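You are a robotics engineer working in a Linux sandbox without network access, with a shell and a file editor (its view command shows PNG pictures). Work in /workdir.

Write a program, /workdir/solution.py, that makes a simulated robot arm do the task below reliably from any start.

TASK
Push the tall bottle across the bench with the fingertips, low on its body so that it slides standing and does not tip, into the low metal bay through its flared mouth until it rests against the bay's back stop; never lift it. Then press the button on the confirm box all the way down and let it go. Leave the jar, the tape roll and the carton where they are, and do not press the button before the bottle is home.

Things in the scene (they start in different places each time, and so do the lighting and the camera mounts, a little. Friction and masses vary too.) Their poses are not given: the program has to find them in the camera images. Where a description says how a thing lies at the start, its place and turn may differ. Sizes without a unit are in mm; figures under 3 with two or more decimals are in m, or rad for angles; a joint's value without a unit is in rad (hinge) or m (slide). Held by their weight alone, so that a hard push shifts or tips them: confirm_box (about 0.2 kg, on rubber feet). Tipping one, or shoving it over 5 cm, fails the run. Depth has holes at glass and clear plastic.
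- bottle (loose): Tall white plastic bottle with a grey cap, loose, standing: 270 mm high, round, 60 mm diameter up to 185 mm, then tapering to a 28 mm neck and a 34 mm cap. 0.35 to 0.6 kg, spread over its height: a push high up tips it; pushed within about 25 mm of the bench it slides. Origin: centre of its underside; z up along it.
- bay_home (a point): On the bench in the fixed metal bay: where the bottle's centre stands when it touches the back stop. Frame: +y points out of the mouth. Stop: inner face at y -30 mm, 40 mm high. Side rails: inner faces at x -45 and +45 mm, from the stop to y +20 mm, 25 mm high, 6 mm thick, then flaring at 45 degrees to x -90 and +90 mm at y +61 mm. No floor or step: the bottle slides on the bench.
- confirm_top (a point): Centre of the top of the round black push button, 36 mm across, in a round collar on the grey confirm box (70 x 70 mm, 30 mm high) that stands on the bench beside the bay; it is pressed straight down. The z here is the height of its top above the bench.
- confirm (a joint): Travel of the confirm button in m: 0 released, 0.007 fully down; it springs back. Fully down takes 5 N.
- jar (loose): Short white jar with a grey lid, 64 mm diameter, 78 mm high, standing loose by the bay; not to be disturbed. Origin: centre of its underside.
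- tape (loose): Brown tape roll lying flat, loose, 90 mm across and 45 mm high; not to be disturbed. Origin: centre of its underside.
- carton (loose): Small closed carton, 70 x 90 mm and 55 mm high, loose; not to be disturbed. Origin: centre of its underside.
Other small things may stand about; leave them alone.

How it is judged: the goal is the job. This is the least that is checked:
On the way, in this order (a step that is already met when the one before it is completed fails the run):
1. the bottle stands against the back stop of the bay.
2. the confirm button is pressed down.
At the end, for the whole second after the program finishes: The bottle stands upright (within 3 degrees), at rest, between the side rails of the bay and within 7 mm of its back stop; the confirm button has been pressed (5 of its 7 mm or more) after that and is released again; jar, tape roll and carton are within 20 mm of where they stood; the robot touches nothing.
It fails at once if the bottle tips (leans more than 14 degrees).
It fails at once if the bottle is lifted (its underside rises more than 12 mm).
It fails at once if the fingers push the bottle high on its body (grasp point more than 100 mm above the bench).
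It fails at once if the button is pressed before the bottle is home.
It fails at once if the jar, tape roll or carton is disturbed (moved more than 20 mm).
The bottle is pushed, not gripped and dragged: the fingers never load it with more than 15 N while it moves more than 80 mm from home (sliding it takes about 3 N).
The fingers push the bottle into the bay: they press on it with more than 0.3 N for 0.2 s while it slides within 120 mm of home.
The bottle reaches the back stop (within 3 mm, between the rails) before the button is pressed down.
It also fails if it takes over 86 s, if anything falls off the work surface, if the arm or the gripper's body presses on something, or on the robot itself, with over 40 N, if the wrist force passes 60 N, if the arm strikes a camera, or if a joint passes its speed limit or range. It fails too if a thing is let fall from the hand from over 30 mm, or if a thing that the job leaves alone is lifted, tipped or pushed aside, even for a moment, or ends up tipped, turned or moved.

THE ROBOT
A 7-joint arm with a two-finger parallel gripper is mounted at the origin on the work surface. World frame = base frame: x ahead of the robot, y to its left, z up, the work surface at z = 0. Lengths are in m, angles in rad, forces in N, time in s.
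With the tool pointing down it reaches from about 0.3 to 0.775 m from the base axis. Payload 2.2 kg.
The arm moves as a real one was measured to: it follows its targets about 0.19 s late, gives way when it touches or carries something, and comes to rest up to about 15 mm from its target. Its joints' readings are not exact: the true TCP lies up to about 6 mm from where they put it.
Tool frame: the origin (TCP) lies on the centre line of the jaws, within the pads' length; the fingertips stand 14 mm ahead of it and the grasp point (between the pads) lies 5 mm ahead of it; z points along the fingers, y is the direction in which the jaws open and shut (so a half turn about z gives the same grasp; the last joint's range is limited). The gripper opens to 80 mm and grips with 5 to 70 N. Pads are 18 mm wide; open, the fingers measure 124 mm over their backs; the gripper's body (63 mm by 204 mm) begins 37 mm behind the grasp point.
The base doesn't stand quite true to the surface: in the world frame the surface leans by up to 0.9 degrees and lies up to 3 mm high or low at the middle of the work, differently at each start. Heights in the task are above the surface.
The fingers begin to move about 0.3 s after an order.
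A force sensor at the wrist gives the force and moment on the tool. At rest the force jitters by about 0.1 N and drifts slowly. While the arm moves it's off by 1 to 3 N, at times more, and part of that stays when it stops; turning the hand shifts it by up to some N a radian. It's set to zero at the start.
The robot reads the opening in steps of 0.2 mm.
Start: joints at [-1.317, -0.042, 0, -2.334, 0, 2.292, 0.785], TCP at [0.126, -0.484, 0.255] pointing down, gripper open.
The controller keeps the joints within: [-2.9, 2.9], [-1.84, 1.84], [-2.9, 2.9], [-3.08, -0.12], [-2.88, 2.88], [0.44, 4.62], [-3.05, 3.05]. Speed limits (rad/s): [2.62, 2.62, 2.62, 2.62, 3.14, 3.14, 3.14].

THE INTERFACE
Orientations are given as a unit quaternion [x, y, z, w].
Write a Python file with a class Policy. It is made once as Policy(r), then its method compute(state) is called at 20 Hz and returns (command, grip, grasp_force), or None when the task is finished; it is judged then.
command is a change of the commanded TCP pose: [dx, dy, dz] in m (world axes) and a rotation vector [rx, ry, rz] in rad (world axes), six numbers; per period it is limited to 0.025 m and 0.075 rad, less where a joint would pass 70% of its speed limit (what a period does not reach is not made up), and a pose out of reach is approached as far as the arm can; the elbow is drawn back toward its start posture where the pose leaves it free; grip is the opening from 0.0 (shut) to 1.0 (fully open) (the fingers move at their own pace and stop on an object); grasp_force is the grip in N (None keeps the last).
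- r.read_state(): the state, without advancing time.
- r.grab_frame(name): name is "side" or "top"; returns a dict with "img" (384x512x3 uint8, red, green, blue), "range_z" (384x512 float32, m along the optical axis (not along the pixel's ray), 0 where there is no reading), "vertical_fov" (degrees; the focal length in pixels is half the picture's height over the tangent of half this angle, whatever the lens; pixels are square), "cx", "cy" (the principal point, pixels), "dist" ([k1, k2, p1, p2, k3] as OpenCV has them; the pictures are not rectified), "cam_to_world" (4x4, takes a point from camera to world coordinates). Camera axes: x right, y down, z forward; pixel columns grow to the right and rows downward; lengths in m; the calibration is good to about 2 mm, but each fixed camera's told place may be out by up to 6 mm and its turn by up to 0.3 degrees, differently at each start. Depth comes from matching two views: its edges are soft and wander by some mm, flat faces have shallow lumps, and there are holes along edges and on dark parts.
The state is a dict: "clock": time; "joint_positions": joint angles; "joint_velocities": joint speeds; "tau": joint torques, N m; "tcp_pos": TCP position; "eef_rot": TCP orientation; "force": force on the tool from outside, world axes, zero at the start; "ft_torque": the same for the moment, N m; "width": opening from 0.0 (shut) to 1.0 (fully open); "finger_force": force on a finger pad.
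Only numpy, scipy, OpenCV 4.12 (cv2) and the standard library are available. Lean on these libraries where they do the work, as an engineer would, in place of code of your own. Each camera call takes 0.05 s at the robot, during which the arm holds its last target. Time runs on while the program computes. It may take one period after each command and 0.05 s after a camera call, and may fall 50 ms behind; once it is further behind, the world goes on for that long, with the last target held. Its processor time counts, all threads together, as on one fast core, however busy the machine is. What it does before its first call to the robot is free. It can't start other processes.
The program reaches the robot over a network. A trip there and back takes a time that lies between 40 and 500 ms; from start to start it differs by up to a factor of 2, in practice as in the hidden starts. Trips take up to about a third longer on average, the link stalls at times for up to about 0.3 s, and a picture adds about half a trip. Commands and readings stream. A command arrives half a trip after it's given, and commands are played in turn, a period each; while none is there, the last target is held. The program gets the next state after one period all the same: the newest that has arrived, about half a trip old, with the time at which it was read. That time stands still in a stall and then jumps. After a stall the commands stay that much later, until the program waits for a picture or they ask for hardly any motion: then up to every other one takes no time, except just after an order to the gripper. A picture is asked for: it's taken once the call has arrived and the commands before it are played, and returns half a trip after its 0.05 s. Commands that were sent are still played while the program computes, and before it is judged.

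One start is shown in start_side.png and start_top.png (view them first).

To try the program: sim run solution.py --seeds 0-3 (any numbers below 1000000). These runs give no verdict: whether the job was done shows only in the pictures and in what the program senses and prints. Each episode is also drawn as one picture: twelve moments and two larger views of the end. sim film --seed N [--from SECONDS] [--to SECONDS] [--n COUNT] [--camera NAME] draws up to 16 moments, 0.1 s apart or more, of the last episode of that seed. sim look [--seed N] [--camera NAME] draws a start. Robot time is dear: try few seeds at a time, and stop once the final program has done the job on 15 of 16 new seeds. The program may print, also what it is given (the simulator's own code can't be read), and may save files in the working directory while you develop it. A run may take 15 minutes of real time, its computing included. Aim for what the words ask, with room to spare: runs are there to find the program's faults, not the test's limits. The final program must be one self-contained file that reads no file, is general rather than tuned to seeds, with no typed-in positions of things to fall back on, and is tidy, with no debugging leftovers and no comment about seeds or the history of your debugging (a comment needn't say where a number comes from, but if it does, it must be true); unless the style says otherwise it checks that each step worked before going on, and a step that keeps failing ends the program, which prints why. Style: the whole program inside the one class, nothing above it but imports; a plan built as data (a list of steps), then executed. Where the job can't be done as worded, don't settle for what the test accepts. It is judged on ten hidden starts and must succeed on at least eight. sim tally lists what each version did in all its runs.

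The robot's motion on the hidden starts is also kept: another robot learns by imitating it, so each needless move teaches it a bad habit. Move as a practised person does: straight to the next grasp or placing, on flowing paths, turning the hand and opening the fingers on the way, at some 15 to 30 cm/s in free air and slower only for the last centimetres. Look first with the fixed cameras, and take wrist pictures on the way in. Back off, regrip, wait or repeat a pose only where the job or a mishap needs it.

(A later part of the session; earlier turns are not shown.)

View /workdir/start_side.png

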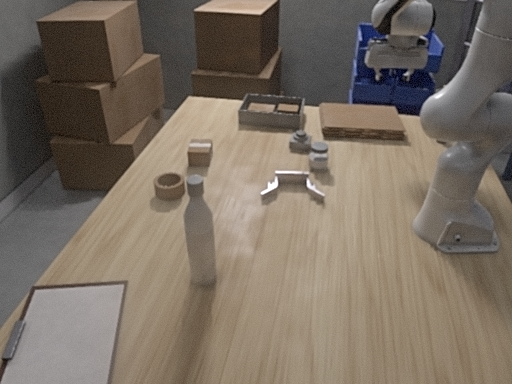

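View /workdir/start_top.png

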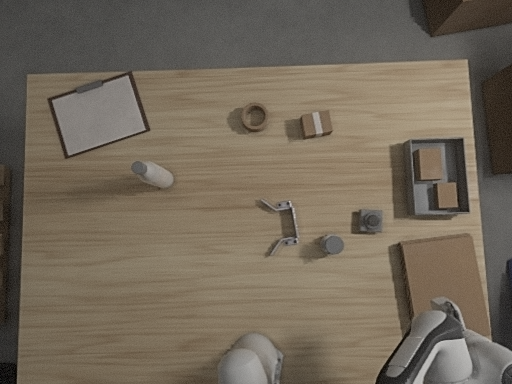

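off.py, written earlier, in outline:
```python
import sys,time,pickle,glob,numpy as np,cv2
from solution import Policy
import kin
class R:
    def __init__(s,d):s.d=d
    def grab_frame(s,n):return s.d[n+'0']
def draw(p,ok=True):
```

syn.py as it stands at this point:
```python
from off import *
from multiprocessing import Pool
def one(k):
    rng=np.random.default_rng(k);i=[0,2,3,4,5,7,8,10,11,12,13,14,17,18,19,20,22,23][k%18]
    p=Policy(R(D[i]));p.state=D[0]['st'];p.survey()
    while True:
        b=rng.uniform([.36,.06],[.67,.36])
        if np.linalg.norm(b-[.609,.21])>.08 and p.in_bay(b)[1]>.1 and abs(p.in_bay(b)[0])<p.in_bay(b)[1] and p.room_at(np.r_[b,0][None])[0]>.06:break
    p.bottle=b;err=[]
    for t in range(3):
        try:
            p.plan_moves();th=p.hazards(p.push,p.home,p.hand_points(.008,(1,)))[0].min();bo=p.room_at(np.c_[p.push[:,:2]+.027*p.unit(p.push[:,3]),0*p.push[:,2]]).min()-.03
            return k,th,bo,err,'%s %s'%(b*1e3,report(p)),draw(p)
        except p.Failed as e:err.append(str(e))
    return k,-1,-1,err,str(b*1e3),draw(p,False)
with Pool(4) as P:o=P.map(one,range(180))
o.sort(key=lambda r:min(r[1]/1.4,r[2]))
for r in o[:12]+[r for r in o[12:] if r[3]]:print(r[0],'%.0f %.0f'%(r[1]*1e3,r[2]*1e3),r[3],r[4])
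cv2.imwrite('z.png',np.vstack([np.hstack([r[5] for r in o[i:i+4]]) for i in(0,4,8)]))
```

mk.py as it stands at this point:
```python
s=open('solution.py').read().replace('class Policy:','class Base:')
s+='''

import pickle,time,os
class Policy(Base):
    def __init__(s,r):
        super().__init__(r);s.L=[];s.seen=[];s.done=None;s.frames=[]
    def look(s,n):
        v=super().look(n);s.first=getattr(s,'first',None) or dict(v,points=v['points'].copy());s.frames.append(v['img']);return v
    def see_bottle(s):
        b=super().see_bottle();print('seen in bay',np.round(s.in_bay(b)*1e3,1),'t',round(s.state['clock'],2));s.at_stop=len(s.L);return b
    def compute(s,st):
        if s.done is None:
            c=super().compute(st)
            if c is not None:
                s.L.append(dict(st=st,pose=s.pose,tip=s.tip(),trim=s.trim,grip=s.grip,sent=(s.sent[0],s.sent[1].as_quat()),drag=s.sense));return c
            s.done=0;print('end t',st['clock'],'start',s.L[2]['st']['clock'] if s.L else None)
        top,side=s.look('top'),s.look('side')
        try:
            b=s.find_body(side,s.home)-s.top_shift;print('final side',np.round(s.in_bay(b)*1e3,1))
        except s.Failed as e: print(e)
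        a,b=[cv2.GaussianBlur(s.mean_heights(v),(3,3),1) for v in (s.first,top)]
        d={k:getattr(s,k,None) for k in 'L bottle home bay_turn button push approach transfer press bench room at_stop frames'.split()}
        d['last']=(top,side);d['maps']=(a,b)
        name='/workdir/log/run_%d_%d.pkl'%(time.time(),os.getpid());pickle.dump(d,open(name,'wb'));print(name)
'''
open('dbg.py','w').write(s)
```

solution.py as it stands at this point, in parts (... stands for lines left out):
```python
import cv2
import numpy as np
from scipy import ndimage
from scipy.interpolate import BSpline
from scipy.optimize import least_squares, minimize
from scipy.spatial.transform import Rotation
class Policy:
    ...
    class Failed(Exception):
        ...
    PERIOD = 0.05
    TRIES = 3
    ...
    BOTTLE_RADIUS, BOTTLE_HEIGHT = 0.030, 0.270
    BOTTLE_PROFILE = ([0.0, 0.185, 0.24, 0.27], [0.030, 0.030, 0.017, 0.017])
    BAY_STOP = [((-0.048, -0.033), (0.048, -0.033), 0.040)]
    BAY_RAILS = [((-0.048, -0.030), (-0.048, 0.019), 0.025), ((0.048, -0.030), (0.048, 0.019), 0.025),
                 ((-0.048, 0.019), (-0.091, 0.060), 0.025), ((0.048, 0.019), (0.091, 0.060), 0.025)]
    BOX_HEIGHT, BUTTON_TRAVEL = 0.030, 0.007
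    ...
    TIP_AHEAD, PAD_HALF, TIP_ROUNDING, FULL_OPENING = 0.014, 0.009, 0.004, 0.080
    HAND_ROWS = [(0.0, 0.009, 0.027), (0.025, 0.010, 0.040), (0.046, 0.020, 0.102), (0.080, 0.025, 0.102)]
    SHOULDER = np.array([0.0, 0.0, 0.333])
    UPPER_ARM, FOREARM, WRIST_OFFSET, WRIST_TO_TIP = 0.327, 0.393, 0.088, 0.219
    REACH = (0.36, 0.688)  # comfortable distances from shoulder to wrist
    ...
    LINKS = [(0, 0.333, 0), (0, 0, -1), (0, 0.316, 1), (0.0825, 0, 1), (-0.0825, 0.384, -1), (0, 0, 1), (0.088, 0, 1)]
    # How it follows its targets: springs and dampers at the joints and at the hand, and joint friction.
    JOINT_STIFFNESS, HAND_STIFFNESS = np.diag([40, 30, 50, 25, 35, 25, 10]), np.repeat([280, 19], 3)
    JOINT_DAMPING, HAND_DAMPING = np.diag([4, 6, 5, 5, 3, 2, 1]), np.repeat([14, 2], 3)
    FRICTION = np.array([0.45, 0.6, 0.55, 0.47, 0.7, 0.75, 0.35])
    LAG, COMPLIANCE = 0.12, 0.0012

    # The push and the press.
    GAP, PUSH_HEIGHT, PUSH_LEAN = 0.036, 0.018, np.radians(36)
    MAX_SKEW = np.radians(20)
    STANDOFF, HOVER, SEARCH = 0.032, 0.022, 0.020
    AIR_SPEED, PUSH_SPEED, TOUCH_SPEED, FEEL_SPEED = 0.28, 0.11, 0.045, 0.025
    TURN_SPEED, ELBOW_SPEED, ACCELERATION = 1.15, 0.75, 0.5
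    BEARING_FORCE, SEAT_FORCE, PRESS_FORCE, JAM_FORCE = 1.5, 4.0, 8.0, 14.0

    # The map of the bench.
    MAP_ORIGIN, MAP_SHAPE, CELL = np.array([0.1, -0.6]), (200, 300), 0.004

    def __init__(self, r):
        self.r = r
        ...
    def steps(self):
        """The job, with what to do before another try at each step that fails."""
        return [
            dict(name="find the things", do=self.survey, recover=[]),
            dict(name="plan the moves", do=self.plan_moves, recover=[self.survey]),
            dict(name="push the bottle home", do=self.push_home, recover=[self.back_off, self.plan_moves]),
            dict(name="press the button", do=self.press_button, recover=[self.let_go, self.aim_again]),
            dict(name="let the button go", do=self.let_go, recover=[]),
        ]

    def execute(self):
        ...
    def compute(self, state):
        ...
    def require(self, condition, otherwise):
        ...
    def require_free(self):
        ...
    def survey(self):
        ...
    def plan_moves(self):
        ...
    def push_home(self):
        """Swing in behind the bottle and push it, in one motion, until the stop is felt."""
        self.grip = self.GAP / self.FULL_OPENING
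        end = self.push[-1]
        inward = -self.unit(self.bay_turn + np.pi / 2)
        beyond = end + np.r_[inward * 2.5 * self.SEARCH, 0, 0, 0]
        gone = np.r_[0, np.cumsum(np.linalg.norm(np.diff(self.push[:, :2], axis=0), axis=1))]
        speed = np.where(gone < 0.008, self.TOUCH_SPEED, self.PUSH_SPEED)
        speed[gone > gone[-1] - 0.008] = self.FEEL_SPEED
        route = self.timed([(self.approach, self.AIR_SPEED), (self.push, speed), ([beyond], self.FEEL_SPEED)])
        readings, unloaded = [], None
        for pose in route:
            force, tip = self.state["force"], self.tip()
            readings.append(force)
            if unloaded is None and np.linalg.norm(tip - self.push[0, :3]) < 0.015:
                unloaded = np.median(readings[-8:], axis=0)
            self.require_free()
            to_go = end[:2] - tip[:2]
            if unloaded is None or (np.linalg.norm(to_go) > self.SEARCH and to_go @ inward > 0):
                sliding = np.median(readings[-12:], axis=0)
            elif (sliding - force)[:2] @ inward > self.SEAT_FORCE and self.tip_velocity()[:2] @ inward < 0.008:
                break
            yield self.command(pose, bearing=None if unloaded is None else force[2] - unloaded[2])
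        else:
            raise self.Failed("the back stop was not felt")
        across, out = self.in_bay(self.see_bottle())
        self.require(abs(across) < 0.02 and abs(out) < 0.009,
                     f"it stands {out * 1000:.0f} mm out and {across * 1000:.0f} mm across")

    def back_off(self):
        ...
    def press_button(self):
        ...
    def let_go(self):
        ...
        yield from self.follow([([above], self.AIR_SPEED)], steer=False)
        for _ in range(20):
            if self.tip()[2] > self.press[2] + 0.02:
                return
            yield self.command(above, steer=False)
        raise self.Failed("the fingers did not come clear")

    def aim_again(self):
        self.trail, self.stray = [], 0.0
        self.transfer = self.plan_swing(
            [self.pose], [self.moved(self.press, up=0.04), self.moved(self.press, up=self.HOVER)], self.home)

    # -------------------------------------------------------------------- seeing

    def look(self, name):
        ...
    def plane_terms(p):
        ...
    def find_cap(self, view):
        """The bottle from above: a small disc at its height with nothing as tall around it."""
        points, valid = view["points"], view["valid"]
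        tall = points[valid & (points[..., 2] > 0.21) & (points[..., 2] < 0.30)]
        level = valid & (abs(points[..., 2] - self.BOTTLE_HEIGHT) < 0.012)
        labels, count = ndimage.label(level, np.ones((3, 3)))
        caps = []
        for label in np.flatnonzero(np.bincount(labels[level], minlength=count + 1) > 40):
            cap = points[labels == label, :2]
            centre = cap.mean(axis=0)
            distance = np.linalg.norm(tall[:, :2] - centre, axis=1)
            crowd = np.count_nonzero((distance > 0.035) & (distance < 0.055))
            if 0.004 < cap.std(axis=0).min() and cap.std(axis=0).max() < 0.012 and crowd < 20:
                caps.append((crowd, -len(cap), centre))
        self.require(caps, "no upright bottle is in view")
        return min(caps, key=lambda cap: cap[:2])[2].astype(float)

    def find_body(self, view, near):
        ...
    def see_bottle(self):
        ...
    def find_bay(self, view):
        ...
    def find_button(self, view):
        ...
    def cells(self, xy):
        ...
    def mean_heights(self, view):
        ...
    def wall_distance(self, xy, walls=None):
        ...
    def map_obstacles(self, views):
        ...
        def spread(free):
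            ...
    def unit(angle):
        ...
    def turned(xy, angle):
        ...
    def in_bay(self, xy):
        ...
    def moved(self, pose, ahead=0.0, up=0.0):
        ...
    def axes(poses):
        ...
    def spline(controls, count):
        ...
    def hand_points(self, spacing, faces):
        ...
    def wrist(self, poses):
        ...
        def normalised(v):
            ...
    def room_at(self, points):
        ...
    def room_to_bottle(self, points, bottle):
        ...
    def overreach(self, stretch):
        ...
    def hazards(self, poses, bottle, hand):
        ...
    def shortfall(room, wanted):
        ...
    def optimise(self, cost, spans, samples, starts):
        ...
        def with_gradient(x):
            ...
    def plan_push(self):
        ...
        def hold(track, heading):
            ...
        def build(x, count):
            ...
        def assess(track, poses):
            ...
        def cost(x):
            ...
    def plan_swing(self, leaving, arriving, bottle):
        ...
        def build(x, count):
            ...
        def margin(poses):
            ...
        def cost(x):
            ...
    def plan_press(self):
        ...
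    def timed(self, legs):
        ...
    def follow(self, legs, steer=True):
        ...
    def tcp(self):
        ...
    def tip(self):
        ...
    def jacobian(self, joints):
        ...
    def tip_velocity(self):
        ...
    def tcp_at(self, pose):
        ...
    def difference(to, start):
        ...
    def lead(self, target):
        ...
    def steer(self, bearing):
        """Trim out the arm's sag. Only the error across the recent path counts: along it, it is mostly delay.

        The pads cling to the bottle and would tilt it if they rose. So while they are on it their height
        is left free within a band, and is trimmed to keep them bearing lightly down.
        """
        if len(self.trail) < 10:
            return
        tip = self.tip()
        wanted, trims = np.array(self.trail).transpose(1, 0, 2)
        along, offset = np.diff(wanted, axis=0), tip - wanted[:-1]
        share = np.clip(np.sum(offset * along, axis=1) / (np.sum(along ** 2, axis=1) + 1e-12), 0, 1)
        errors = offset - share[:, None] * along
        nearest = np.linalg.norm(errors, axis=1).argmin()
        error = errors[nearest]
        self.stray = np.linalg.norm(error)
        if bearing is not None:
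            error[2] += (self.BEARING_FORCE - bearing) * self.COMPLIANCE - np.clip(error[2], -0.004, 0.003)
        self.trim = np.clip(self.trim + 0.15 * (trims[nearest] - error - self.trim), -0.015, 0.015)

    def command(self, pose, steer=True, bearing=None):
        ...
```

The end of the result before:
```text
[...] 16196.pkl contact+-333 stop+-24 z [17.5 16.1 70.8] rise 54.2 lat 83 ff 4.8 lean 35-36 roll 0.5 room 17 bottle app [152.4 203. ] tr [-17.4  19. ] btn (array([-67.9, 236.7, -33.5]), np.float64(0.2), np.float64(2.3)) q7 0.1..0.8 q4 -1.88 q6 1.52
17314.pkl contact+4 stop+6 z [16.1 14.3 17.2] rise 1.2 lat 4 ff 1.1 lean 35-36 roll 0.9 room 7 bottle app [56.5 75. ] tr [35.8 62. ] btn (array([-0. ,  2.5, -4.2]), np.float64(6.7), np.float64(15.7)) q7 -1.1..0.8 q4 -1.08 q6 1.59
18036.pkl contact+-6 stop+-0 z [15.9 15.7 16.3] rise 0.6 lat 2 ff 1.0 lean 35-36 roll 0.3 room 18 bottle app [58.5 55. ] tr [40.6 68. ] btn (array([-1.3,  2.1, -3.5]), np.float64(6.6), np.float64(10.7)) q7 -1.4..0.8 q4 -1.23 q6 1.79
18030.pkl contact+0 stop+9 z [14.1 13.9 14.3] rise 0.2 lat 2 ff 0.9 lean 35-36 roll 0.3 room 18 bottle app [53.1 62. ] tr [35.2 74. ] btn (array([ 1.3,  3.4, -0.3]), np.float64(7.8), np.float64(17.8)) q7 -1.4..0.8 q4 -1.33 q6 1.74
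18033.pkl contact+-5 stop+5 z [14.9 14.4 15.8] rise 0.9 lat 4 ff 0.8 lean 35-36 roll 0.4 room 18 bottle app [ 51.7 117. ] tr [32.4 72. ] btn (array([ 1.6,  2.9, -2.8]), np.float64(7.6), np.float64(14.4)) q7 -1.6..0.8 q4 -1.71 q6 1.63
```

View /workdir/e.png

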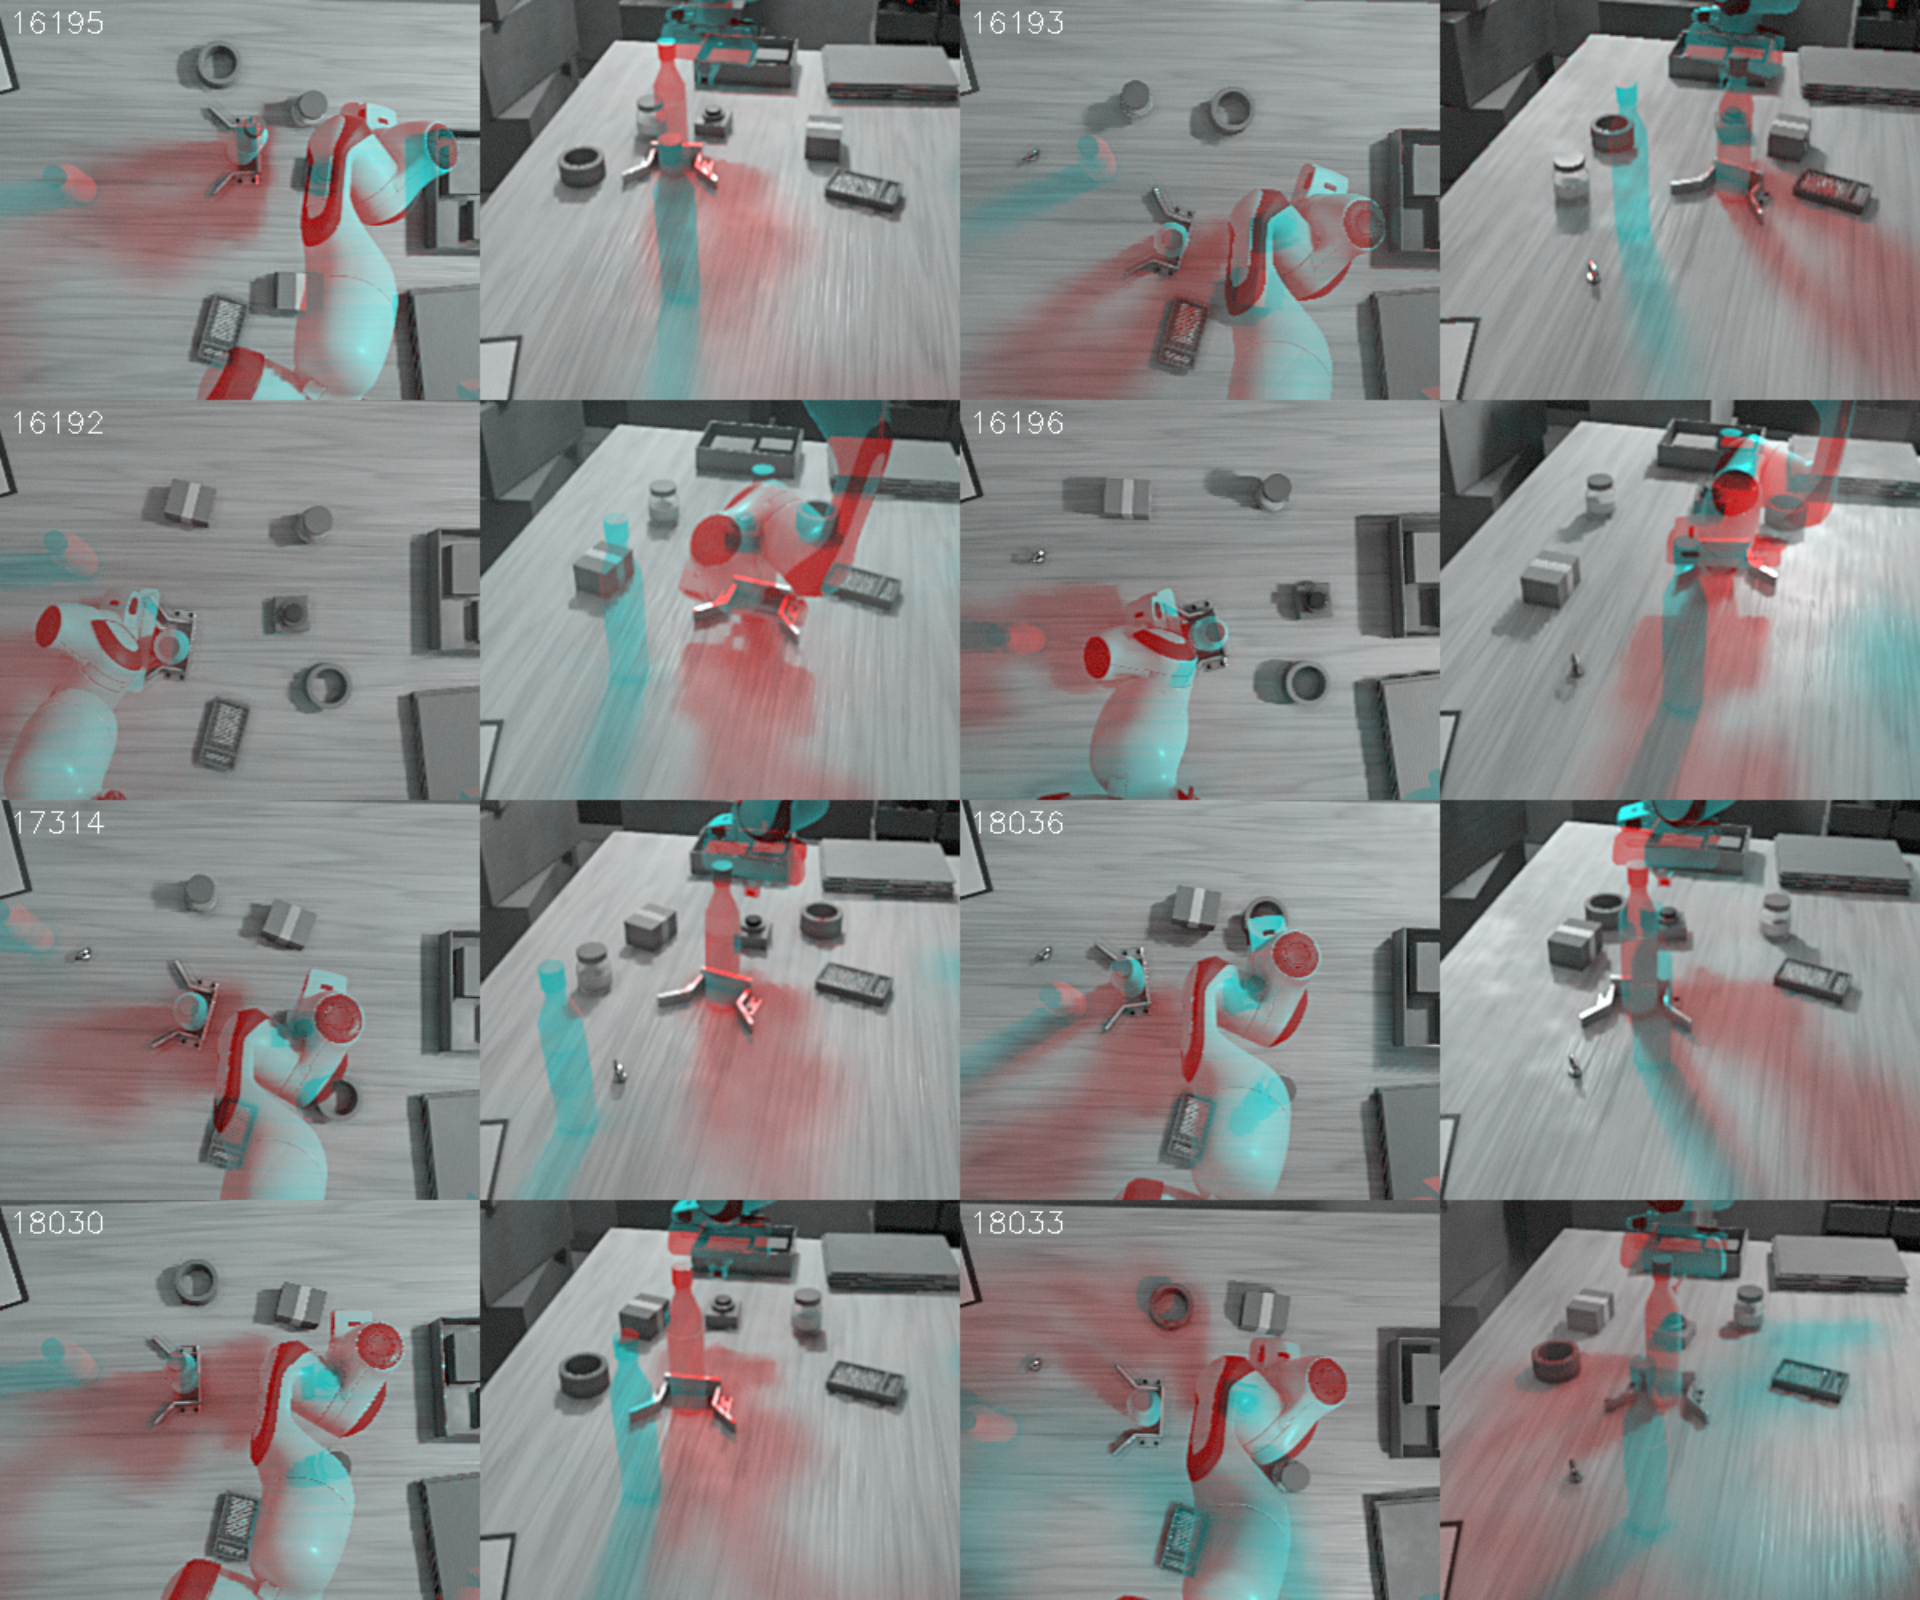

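```bash
cd /workdir; cat > t4.py <<'E'
import pickle,glob,numpy as np,cv2,kin
from solution import Policy
np.set_printoptions(suppress=True,linewidth=220,precision=1)
p=Policy(None);o=[]
for k in('16192','16196'):
    d=pickle.load(open(glob.glob('log/run*'+k+'*')[0],'rb'));v=d['last'][0];P=v['points'];ok=v['valid']
    m=ok&(abs(P[...,2]-.27)<.012)&(np.linalg.norm(P[...,:2]-d['home'],axis=-1)<.028);c=P[m][:,:2].mean(0);print(m.sum(),c*1e3,d['home']*1e3,np.degrees(d['push'][-1,3]))
    r=np.linalg.norm(P[...,:2]-c,axis=-1)
    for z in np.arange(.1,.32,.02):
        mm=ok&(P[...,2]>z)&(P[...,2]<z+.02)&(r>.036)&(r<.1);print(round(z,2),np.sort(r[mm])[:12:3]*1e3)
    q=d['L'][-1]['st']['joint_positions'];print(q,kin.bclear(q,c),kin.spheres(q)[6]*1e3);B,R,_=p.wrist(d['push'][-1]);print(B*1e3,(p.room_to_bottle(B,d['home'])-R)*1e3)
    h=cv2.applyColorMap(np.clip(P[...,2]/.35*255,0,255).astype('u1'),cv2.COLORMAP_TURBO);h[~ok]=0;y,x=np.argwhere(m).mean(0).astype(int)
    o.append(np.hstack([v['img'][y-50:y+50,x-90:x+30,::-1],h[y-50:y+50,x-90:x+30]]))
cv2.imwrite('z.png',cv2.resize(np.vstack(o),None,fx=6,fy=6,interpolation=0))
for f in sorted(glob.glob('log/run*'))[1:]:
    d=pickle.load(open(f,'rb'));L=d['L'];r=[]
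    for l in L:
        if l['st']['finger_force']>.3 and l['grip']>0 and l['tip'][2]<.03:
            Ts=kin.fk(l['st']['joint_positions']);z=Ts[0][:3,2];b=l['tip'][:2]+.027*z[:2]/np.linalg.norm(z[:2]);r.append((*kin.bclear(l['st']['joint_positions'],b)[:2],*(b*1e3).round(),np.degrees(np.arctan2(z[1],z[0])).round()))
    print(f[-9:],np.array(min(r)))
E
python3 t4.py
```

View /workdir/z.png

```text
90 [439.1   3.8] [436.1   1.9] -98.52166387360633
0.1 [36.5 57.5 58.7 60.5]
0.12 [56.6 61.9 67.7 70.8]
0.14 [59.5 67.  69.3 72.2]
0.16 [62.3 69.7 77.7 82.8]
0.18 [56.4 70.2 89.9 99.6]
0.2 [52.9 56.5 64.2 70.9]
0.22 [51.9 53.4 55.6 58.1]
0.24 [51.6 52.4 53.1 54.1]
0.26 [53.1 54.4 55.2 56.4]
0.28 [61.5 64.9 66.3 67.2]
0.3 []
[ 0.5  0.5 -0.3 -2.4 -0.7  2.4  0.2] (26, np.int64(6), 89) [403.8  98.  239.3  55. ]
[[451.4 106.8 126.4]
 [458.8 156.2 195.2]
 [410.4  99.1 241.4]
 [352.2 133.5 223. ]
 [311.8 130.6 314.7]] [ 26.   73.4  28.6  75.  128. ]
99 [ 445.1 -114.3] [ 441.  -116.3] -77.05544888882369
0.1 [37.  60.7 64.2 70.8]
0.12 [40.3 70.3 78.2 82.9]
0.14 [38.1 76.8 82.5 84.6]
0.16 [79.2 85.3 90.9 93.6]
0.18 [39.5 64.8 85.1 93.1]
0.2 [41.  47.4 63.3 76.2]
0.22 [43.1 44.3 53.1 60.2]
0.24 [45.4 46.7 49.4 51.9]
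0.26 [47.3 48.5 49.8 50.6]
0.28 [56.5 58.  58.7 59.4]
0.3 []
[ 0.2  0.4 -0.3 -2.4 -1.4  2.7  0.3] (20, np.int64(6), 88) [384.6 -42.5 240.1  55. ]
[[420.3 -12.2 126.4]
 [409.1  36.5 195.2]
 [374.8 -32.2 238.2]
 [311.  -14.6 215.4]
 [277.2 -10.  309. ]] [ 26.1  73.4  34.6  82.3 142.5]
_6868.pkl [ 29.   6. 509. 165. -70.]
_7764.pkl [  24.    6.  582.  199. -120.]
_7770.pkl [  30.    9.  583. -186.  -84.]
_7762.pkl [  30.    9.  532. -159. -104.]
_7768.pkl [ 28.   6. 433. 317. -65.]
11491.pkl [ 33.   9. 612.   1. -75.]
11489.pkl [  28.    6.  555.   30. -123.]
11493.pkl [  32.    9.  588.  -35. -103.]
11488.pkl [  31.    6.  538.   19. -126.]
15069.pkl [  32.    9.  654.  -61. -103.]
16195.pkl [  32.    9.  626. -134.  -87.]
16193.pkl [  21.    6.  487.   -9. -129.]
16192.pkl [  18.    6.  509.  101. -133.]
16196.pkl [ 22.   6. 438. 205. -93.]
17314.pkl [  24.    6.  560.   67. -133.]
18036.pkl [ 30.   6. 498. 152. -66.]
18030.pkl [ 32.   9. 565.  -0. -89.]
18033.pkl [ 29.   6. 479. 271. -81.]
```

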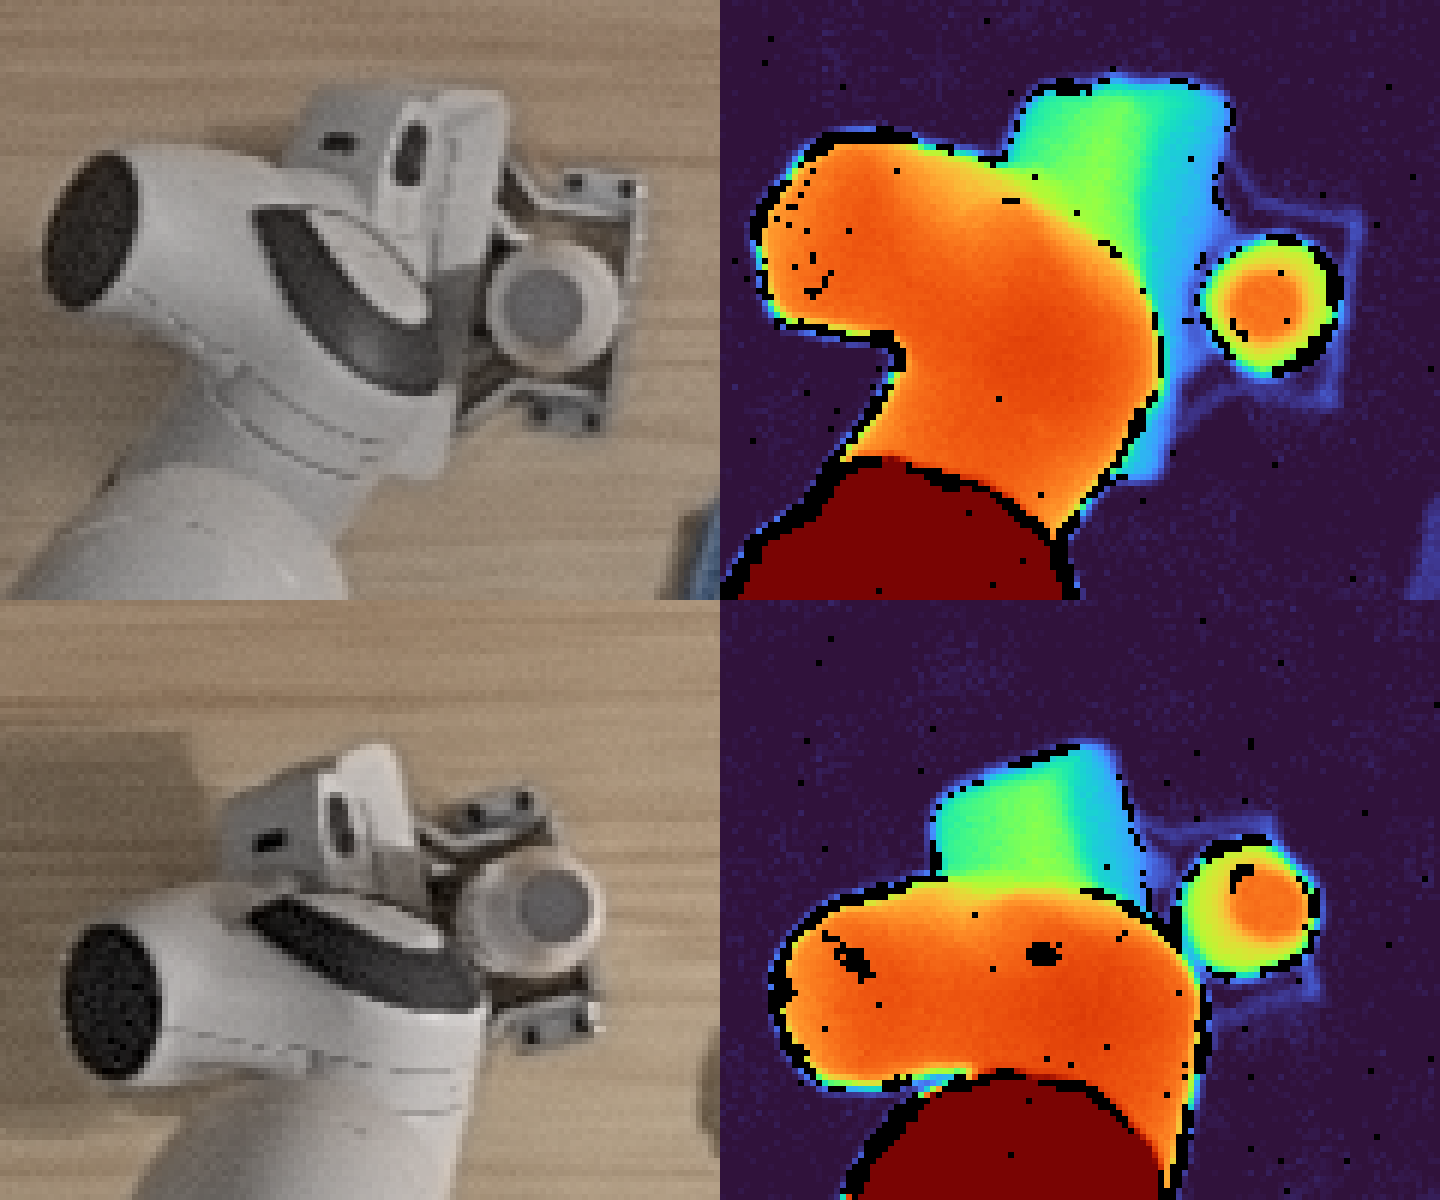

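```bash
cd /workdir; python3 - <<'E'
s=open('solution.py').read()
def rep(a,b):
    global s
    assert s.count(a)==1,a
    s=s.replace(a,b)
rep("points[..., 2] > 0.21) & (points[..., 2] < 0.30)]","points[..., 2] > 0.24) & (points[..., 2] < 0.30)]")
rep("(distance > 0.035) & (distance < 0.055)","(distance > 0.024) & (distance < 0.034)")
rep("0.036, 0.018, np.radians(36)","0.036, 0.019, np.radians(37)")
rep("np.clip(error[2], -0.004, 0.003)","np.clip(error[2], -0.002, 0.002)")
rep("1.5, 4.0, 8.0, 14.0","1.5, 4.0, 7.0, 14.0")
rep('''            dict(name="press the button"''','''            dict(name="see that it is home", do=self.check_home, recover=[self.back_off, self.push_again_if_out]),
            dict(name="press the button"''')
rep('''        across, out = self.in_bay(self.see_bottle())
        self.require(abs(across) < 0.02 and abs(out) < 0.009,
                     f"it stands {out * 1000:.0f} mm out and {across * 1000:.0f} mm across")
''','''
    def check_home(self):
        self.bottle = self.see_bottle()
        self.require(self.is_home(), f"it stands {np.round(self.in_bay(self.bottle) * 1000)} mm from home")

    def is_home(self):
        across, out = self.in_bay(self.bottle)
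        return abs(across) < 0.02 and abs(out) < 0.009

    def push_again_if_out(self):
        if self.is_home():
            self.aim_again()
        else:
            self.plan_moves()
            yield from self.push_home()
''')
rep('''    def aim_again(self):
''','''    def aim_again(self):
        """Plan the way to the button from wherever the hand is."""
''')
rep("self.moved(self.press, up=0.04), self.moved","self.moved(self.press, up=0.05), self.moved")
open('solution.py','w').write(s)
E
cat > t5.py <<'E'
from off import *
from scipy.spatial.transform import Rotation as Ro
for d in D:
    p=Policy(R(d));p.find_cap(p.look('top'))
for f in sorted(glob.glob('log/run*'))[1:]:
    d=pickle.load(open(f,'rb'));p=Policy(None);p.home,p.bay_turn,p.room=d['home'],d['bay_turn'],d['room']
    try:print(f[-9:],p.in_bay(p.find_cap(d['last'][0]))*1e3)
    except p.Failed as e:print(f[-9:],e)
    if '17314' in f:
        L=d['L'][:d['at_stop']];H=p.hand_points(.01,(-1,1));r=np.array([p.room_at(l['tip']+H@Ro.from_quat(l['st']['eef_rot']).as_matrix().T) for l in L]);i,j=np.unravel_index(r.argmin(),r.shape);print('  min room',r.min(),L[i]['tip']*1e3,H[j]*1e3,d['bottle'],p.hazards(d['push'],p.home,H)[0].min())
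E
export OMP_NUM_THREADS=1 OPENBLAS_NUM_THREADS=1; python3 t5.py; python3 syn.py | cut -c1-110
python3 mk.py; cp dbg.py inj.py; cat >> inj.py <<'E'
Dbg=Policy
class Policy(Dbg):
    f=False
    def check_home(s):
        super().check_home()
        if not s.f: s.f=True;raise s.Failed('injected')
E
sim run inj.py --seeds 103;sim run dbg.py --seeds 102
```

```text
_6868.pkl [-5.6 -1.6]
_7764.pkl [215.8 251.6]
_7770.pkl [-4.4 -1.8]
_7762.pkl [-5.7 -0.2]
_7768.pkl [-2.8 -2.7]
11491.pkl [-3.6  2.1]
11489.pkl [-1.8  8.2]
11493.pkl [-3.3 -1. ]
11488.pkl [-5.7 -0.7]
15069.pkl [-10.1  -1.1]
16195.pkl [-5.3  4.3]
16193.pkl [-3.3 -8.4]
16192.pkl [2.7 2.3]
16196.pkl [4.4 1. ]
17314.pkl [-10.7  -3.9]
  min room 0.007061588577926159 [645.8 137.6  16.1] [ 20.  -71.4 -46. ] [0.6 0.3] 0.011060191318392754
18036.pkl [-7.5 -5.3]
18030.pkl [ 1.7 -0.8]
18033.pkl [-1.7 -5.8]
46 -1000 -1000 ['there is no clear way to push the bottle', 'there is no clear way to push the bottle', 'there
106 -1000 -1000 ['there is no clear way to push the bottle', 'there is no clear way to push the bottle', 'ther
122 3 5 [] [641.1 337.4]  push room 3 ov 7 head -151..-29 | app L1.07 zmax 0.25 th 78 b 25 ov 0 | tr L0.47 zma
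176 4 6 [] [648.8 320.7]  push room 4 ov 7 head -154..-30 | app L1.05 zmax 0.25 th 59 b 25 ov 0 | tr L0.47 zma
158 4 6 [] [660.4 293.6]  push room 4 ov 6 head -158..-37 | app L1.04 zmax 0.25 th 74 b 25 ov 0 | tr L0.47 zma
50 20 4 [] [604.1 310.1]  push room 20 ov 8 head -116..-77 | app L1.14 zmax 0.26 th 100 b 24 ov 0 | tr L0.51 z
2 14 14 [] [612.4  87.6]  push room 14 ov 0 head -106..-79 | app L1.09 zmax 0.34 th 32 b 25 ov 0 | tr L0.71 zm
92 14 13 [] [546.3  82.8]  push room 14 ov 0 head -94..-63 | app L0.85 zmax 0.25 th 46 b 24 ov 0 | tr L0.69 zm
56 14 14 [] [585.1  65.1]  push room 14 ov 0 head -95..-80 | app L0.92 zmax 0.25 th 48 b 24 ov 0 | tr L0.70 zm
38 14 12 [] [510.6 134.9]  push room 14 ov 0 head -94..-62 | app L0.90 zmax 0.25 th 86 b 24 ov 1 | tr L0.70 zm
146 14 12 [] [491.7 161.8]  push room 14 ov 0 head -94..-58 | app L0.97 zmax 0.25 th 100 b 26 ov 0 | tr L0.69 
128 14 13 [] [494.4 181.2]  push room 14 ov 0 head -94..-60 | app L0.93 zmax 0.25 th 100 b 24 ov 1 | tr L0.68 
seed 103: ran (20.38 s, 0.86 s of it while the program computed)
  peaks (forces smoothed over 0.04 s; joint_speed as a share of its limit): {'wrist_N': 12.27, 'joint_speed': 0.43}
  printed:
    seen in bay [2.6 1.2] t 10.76
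    Could not see that it is home: injected
    seen in bay [2.8 1.9] t 12.61
    seen in bay [3.  0.2] t 12.61
    The bottle is home and the button was pressed and released.
    end t 18.4333 start 1.1583
    final side [-1.5 -2.4]
    /workdir/log/run_1799216890_24649.pkl
seed 103 drawn, picture: /workdir/pics/film_45_103.png
1 run
seed 102: ran (17.62 s, 0.83 s of it while the program computed)
  peaks (forces smoothed over 0.04 s; joint_speed as a share of its limit): {'wrist_N': 12.53, 'joint_speed': 0.56}
  printed:
    seen in bay [-2.4  0.9] t 10.22
    The bottle is home and the button was pressed and released.
    end t 15.8 start 1.3167
    final side [-1.6 -2.5]
    /workdir/log/run_1799216923_25542.pkl
seed 102 drawn, picture: /workdir/pics/film_46_102.png
1 run
```

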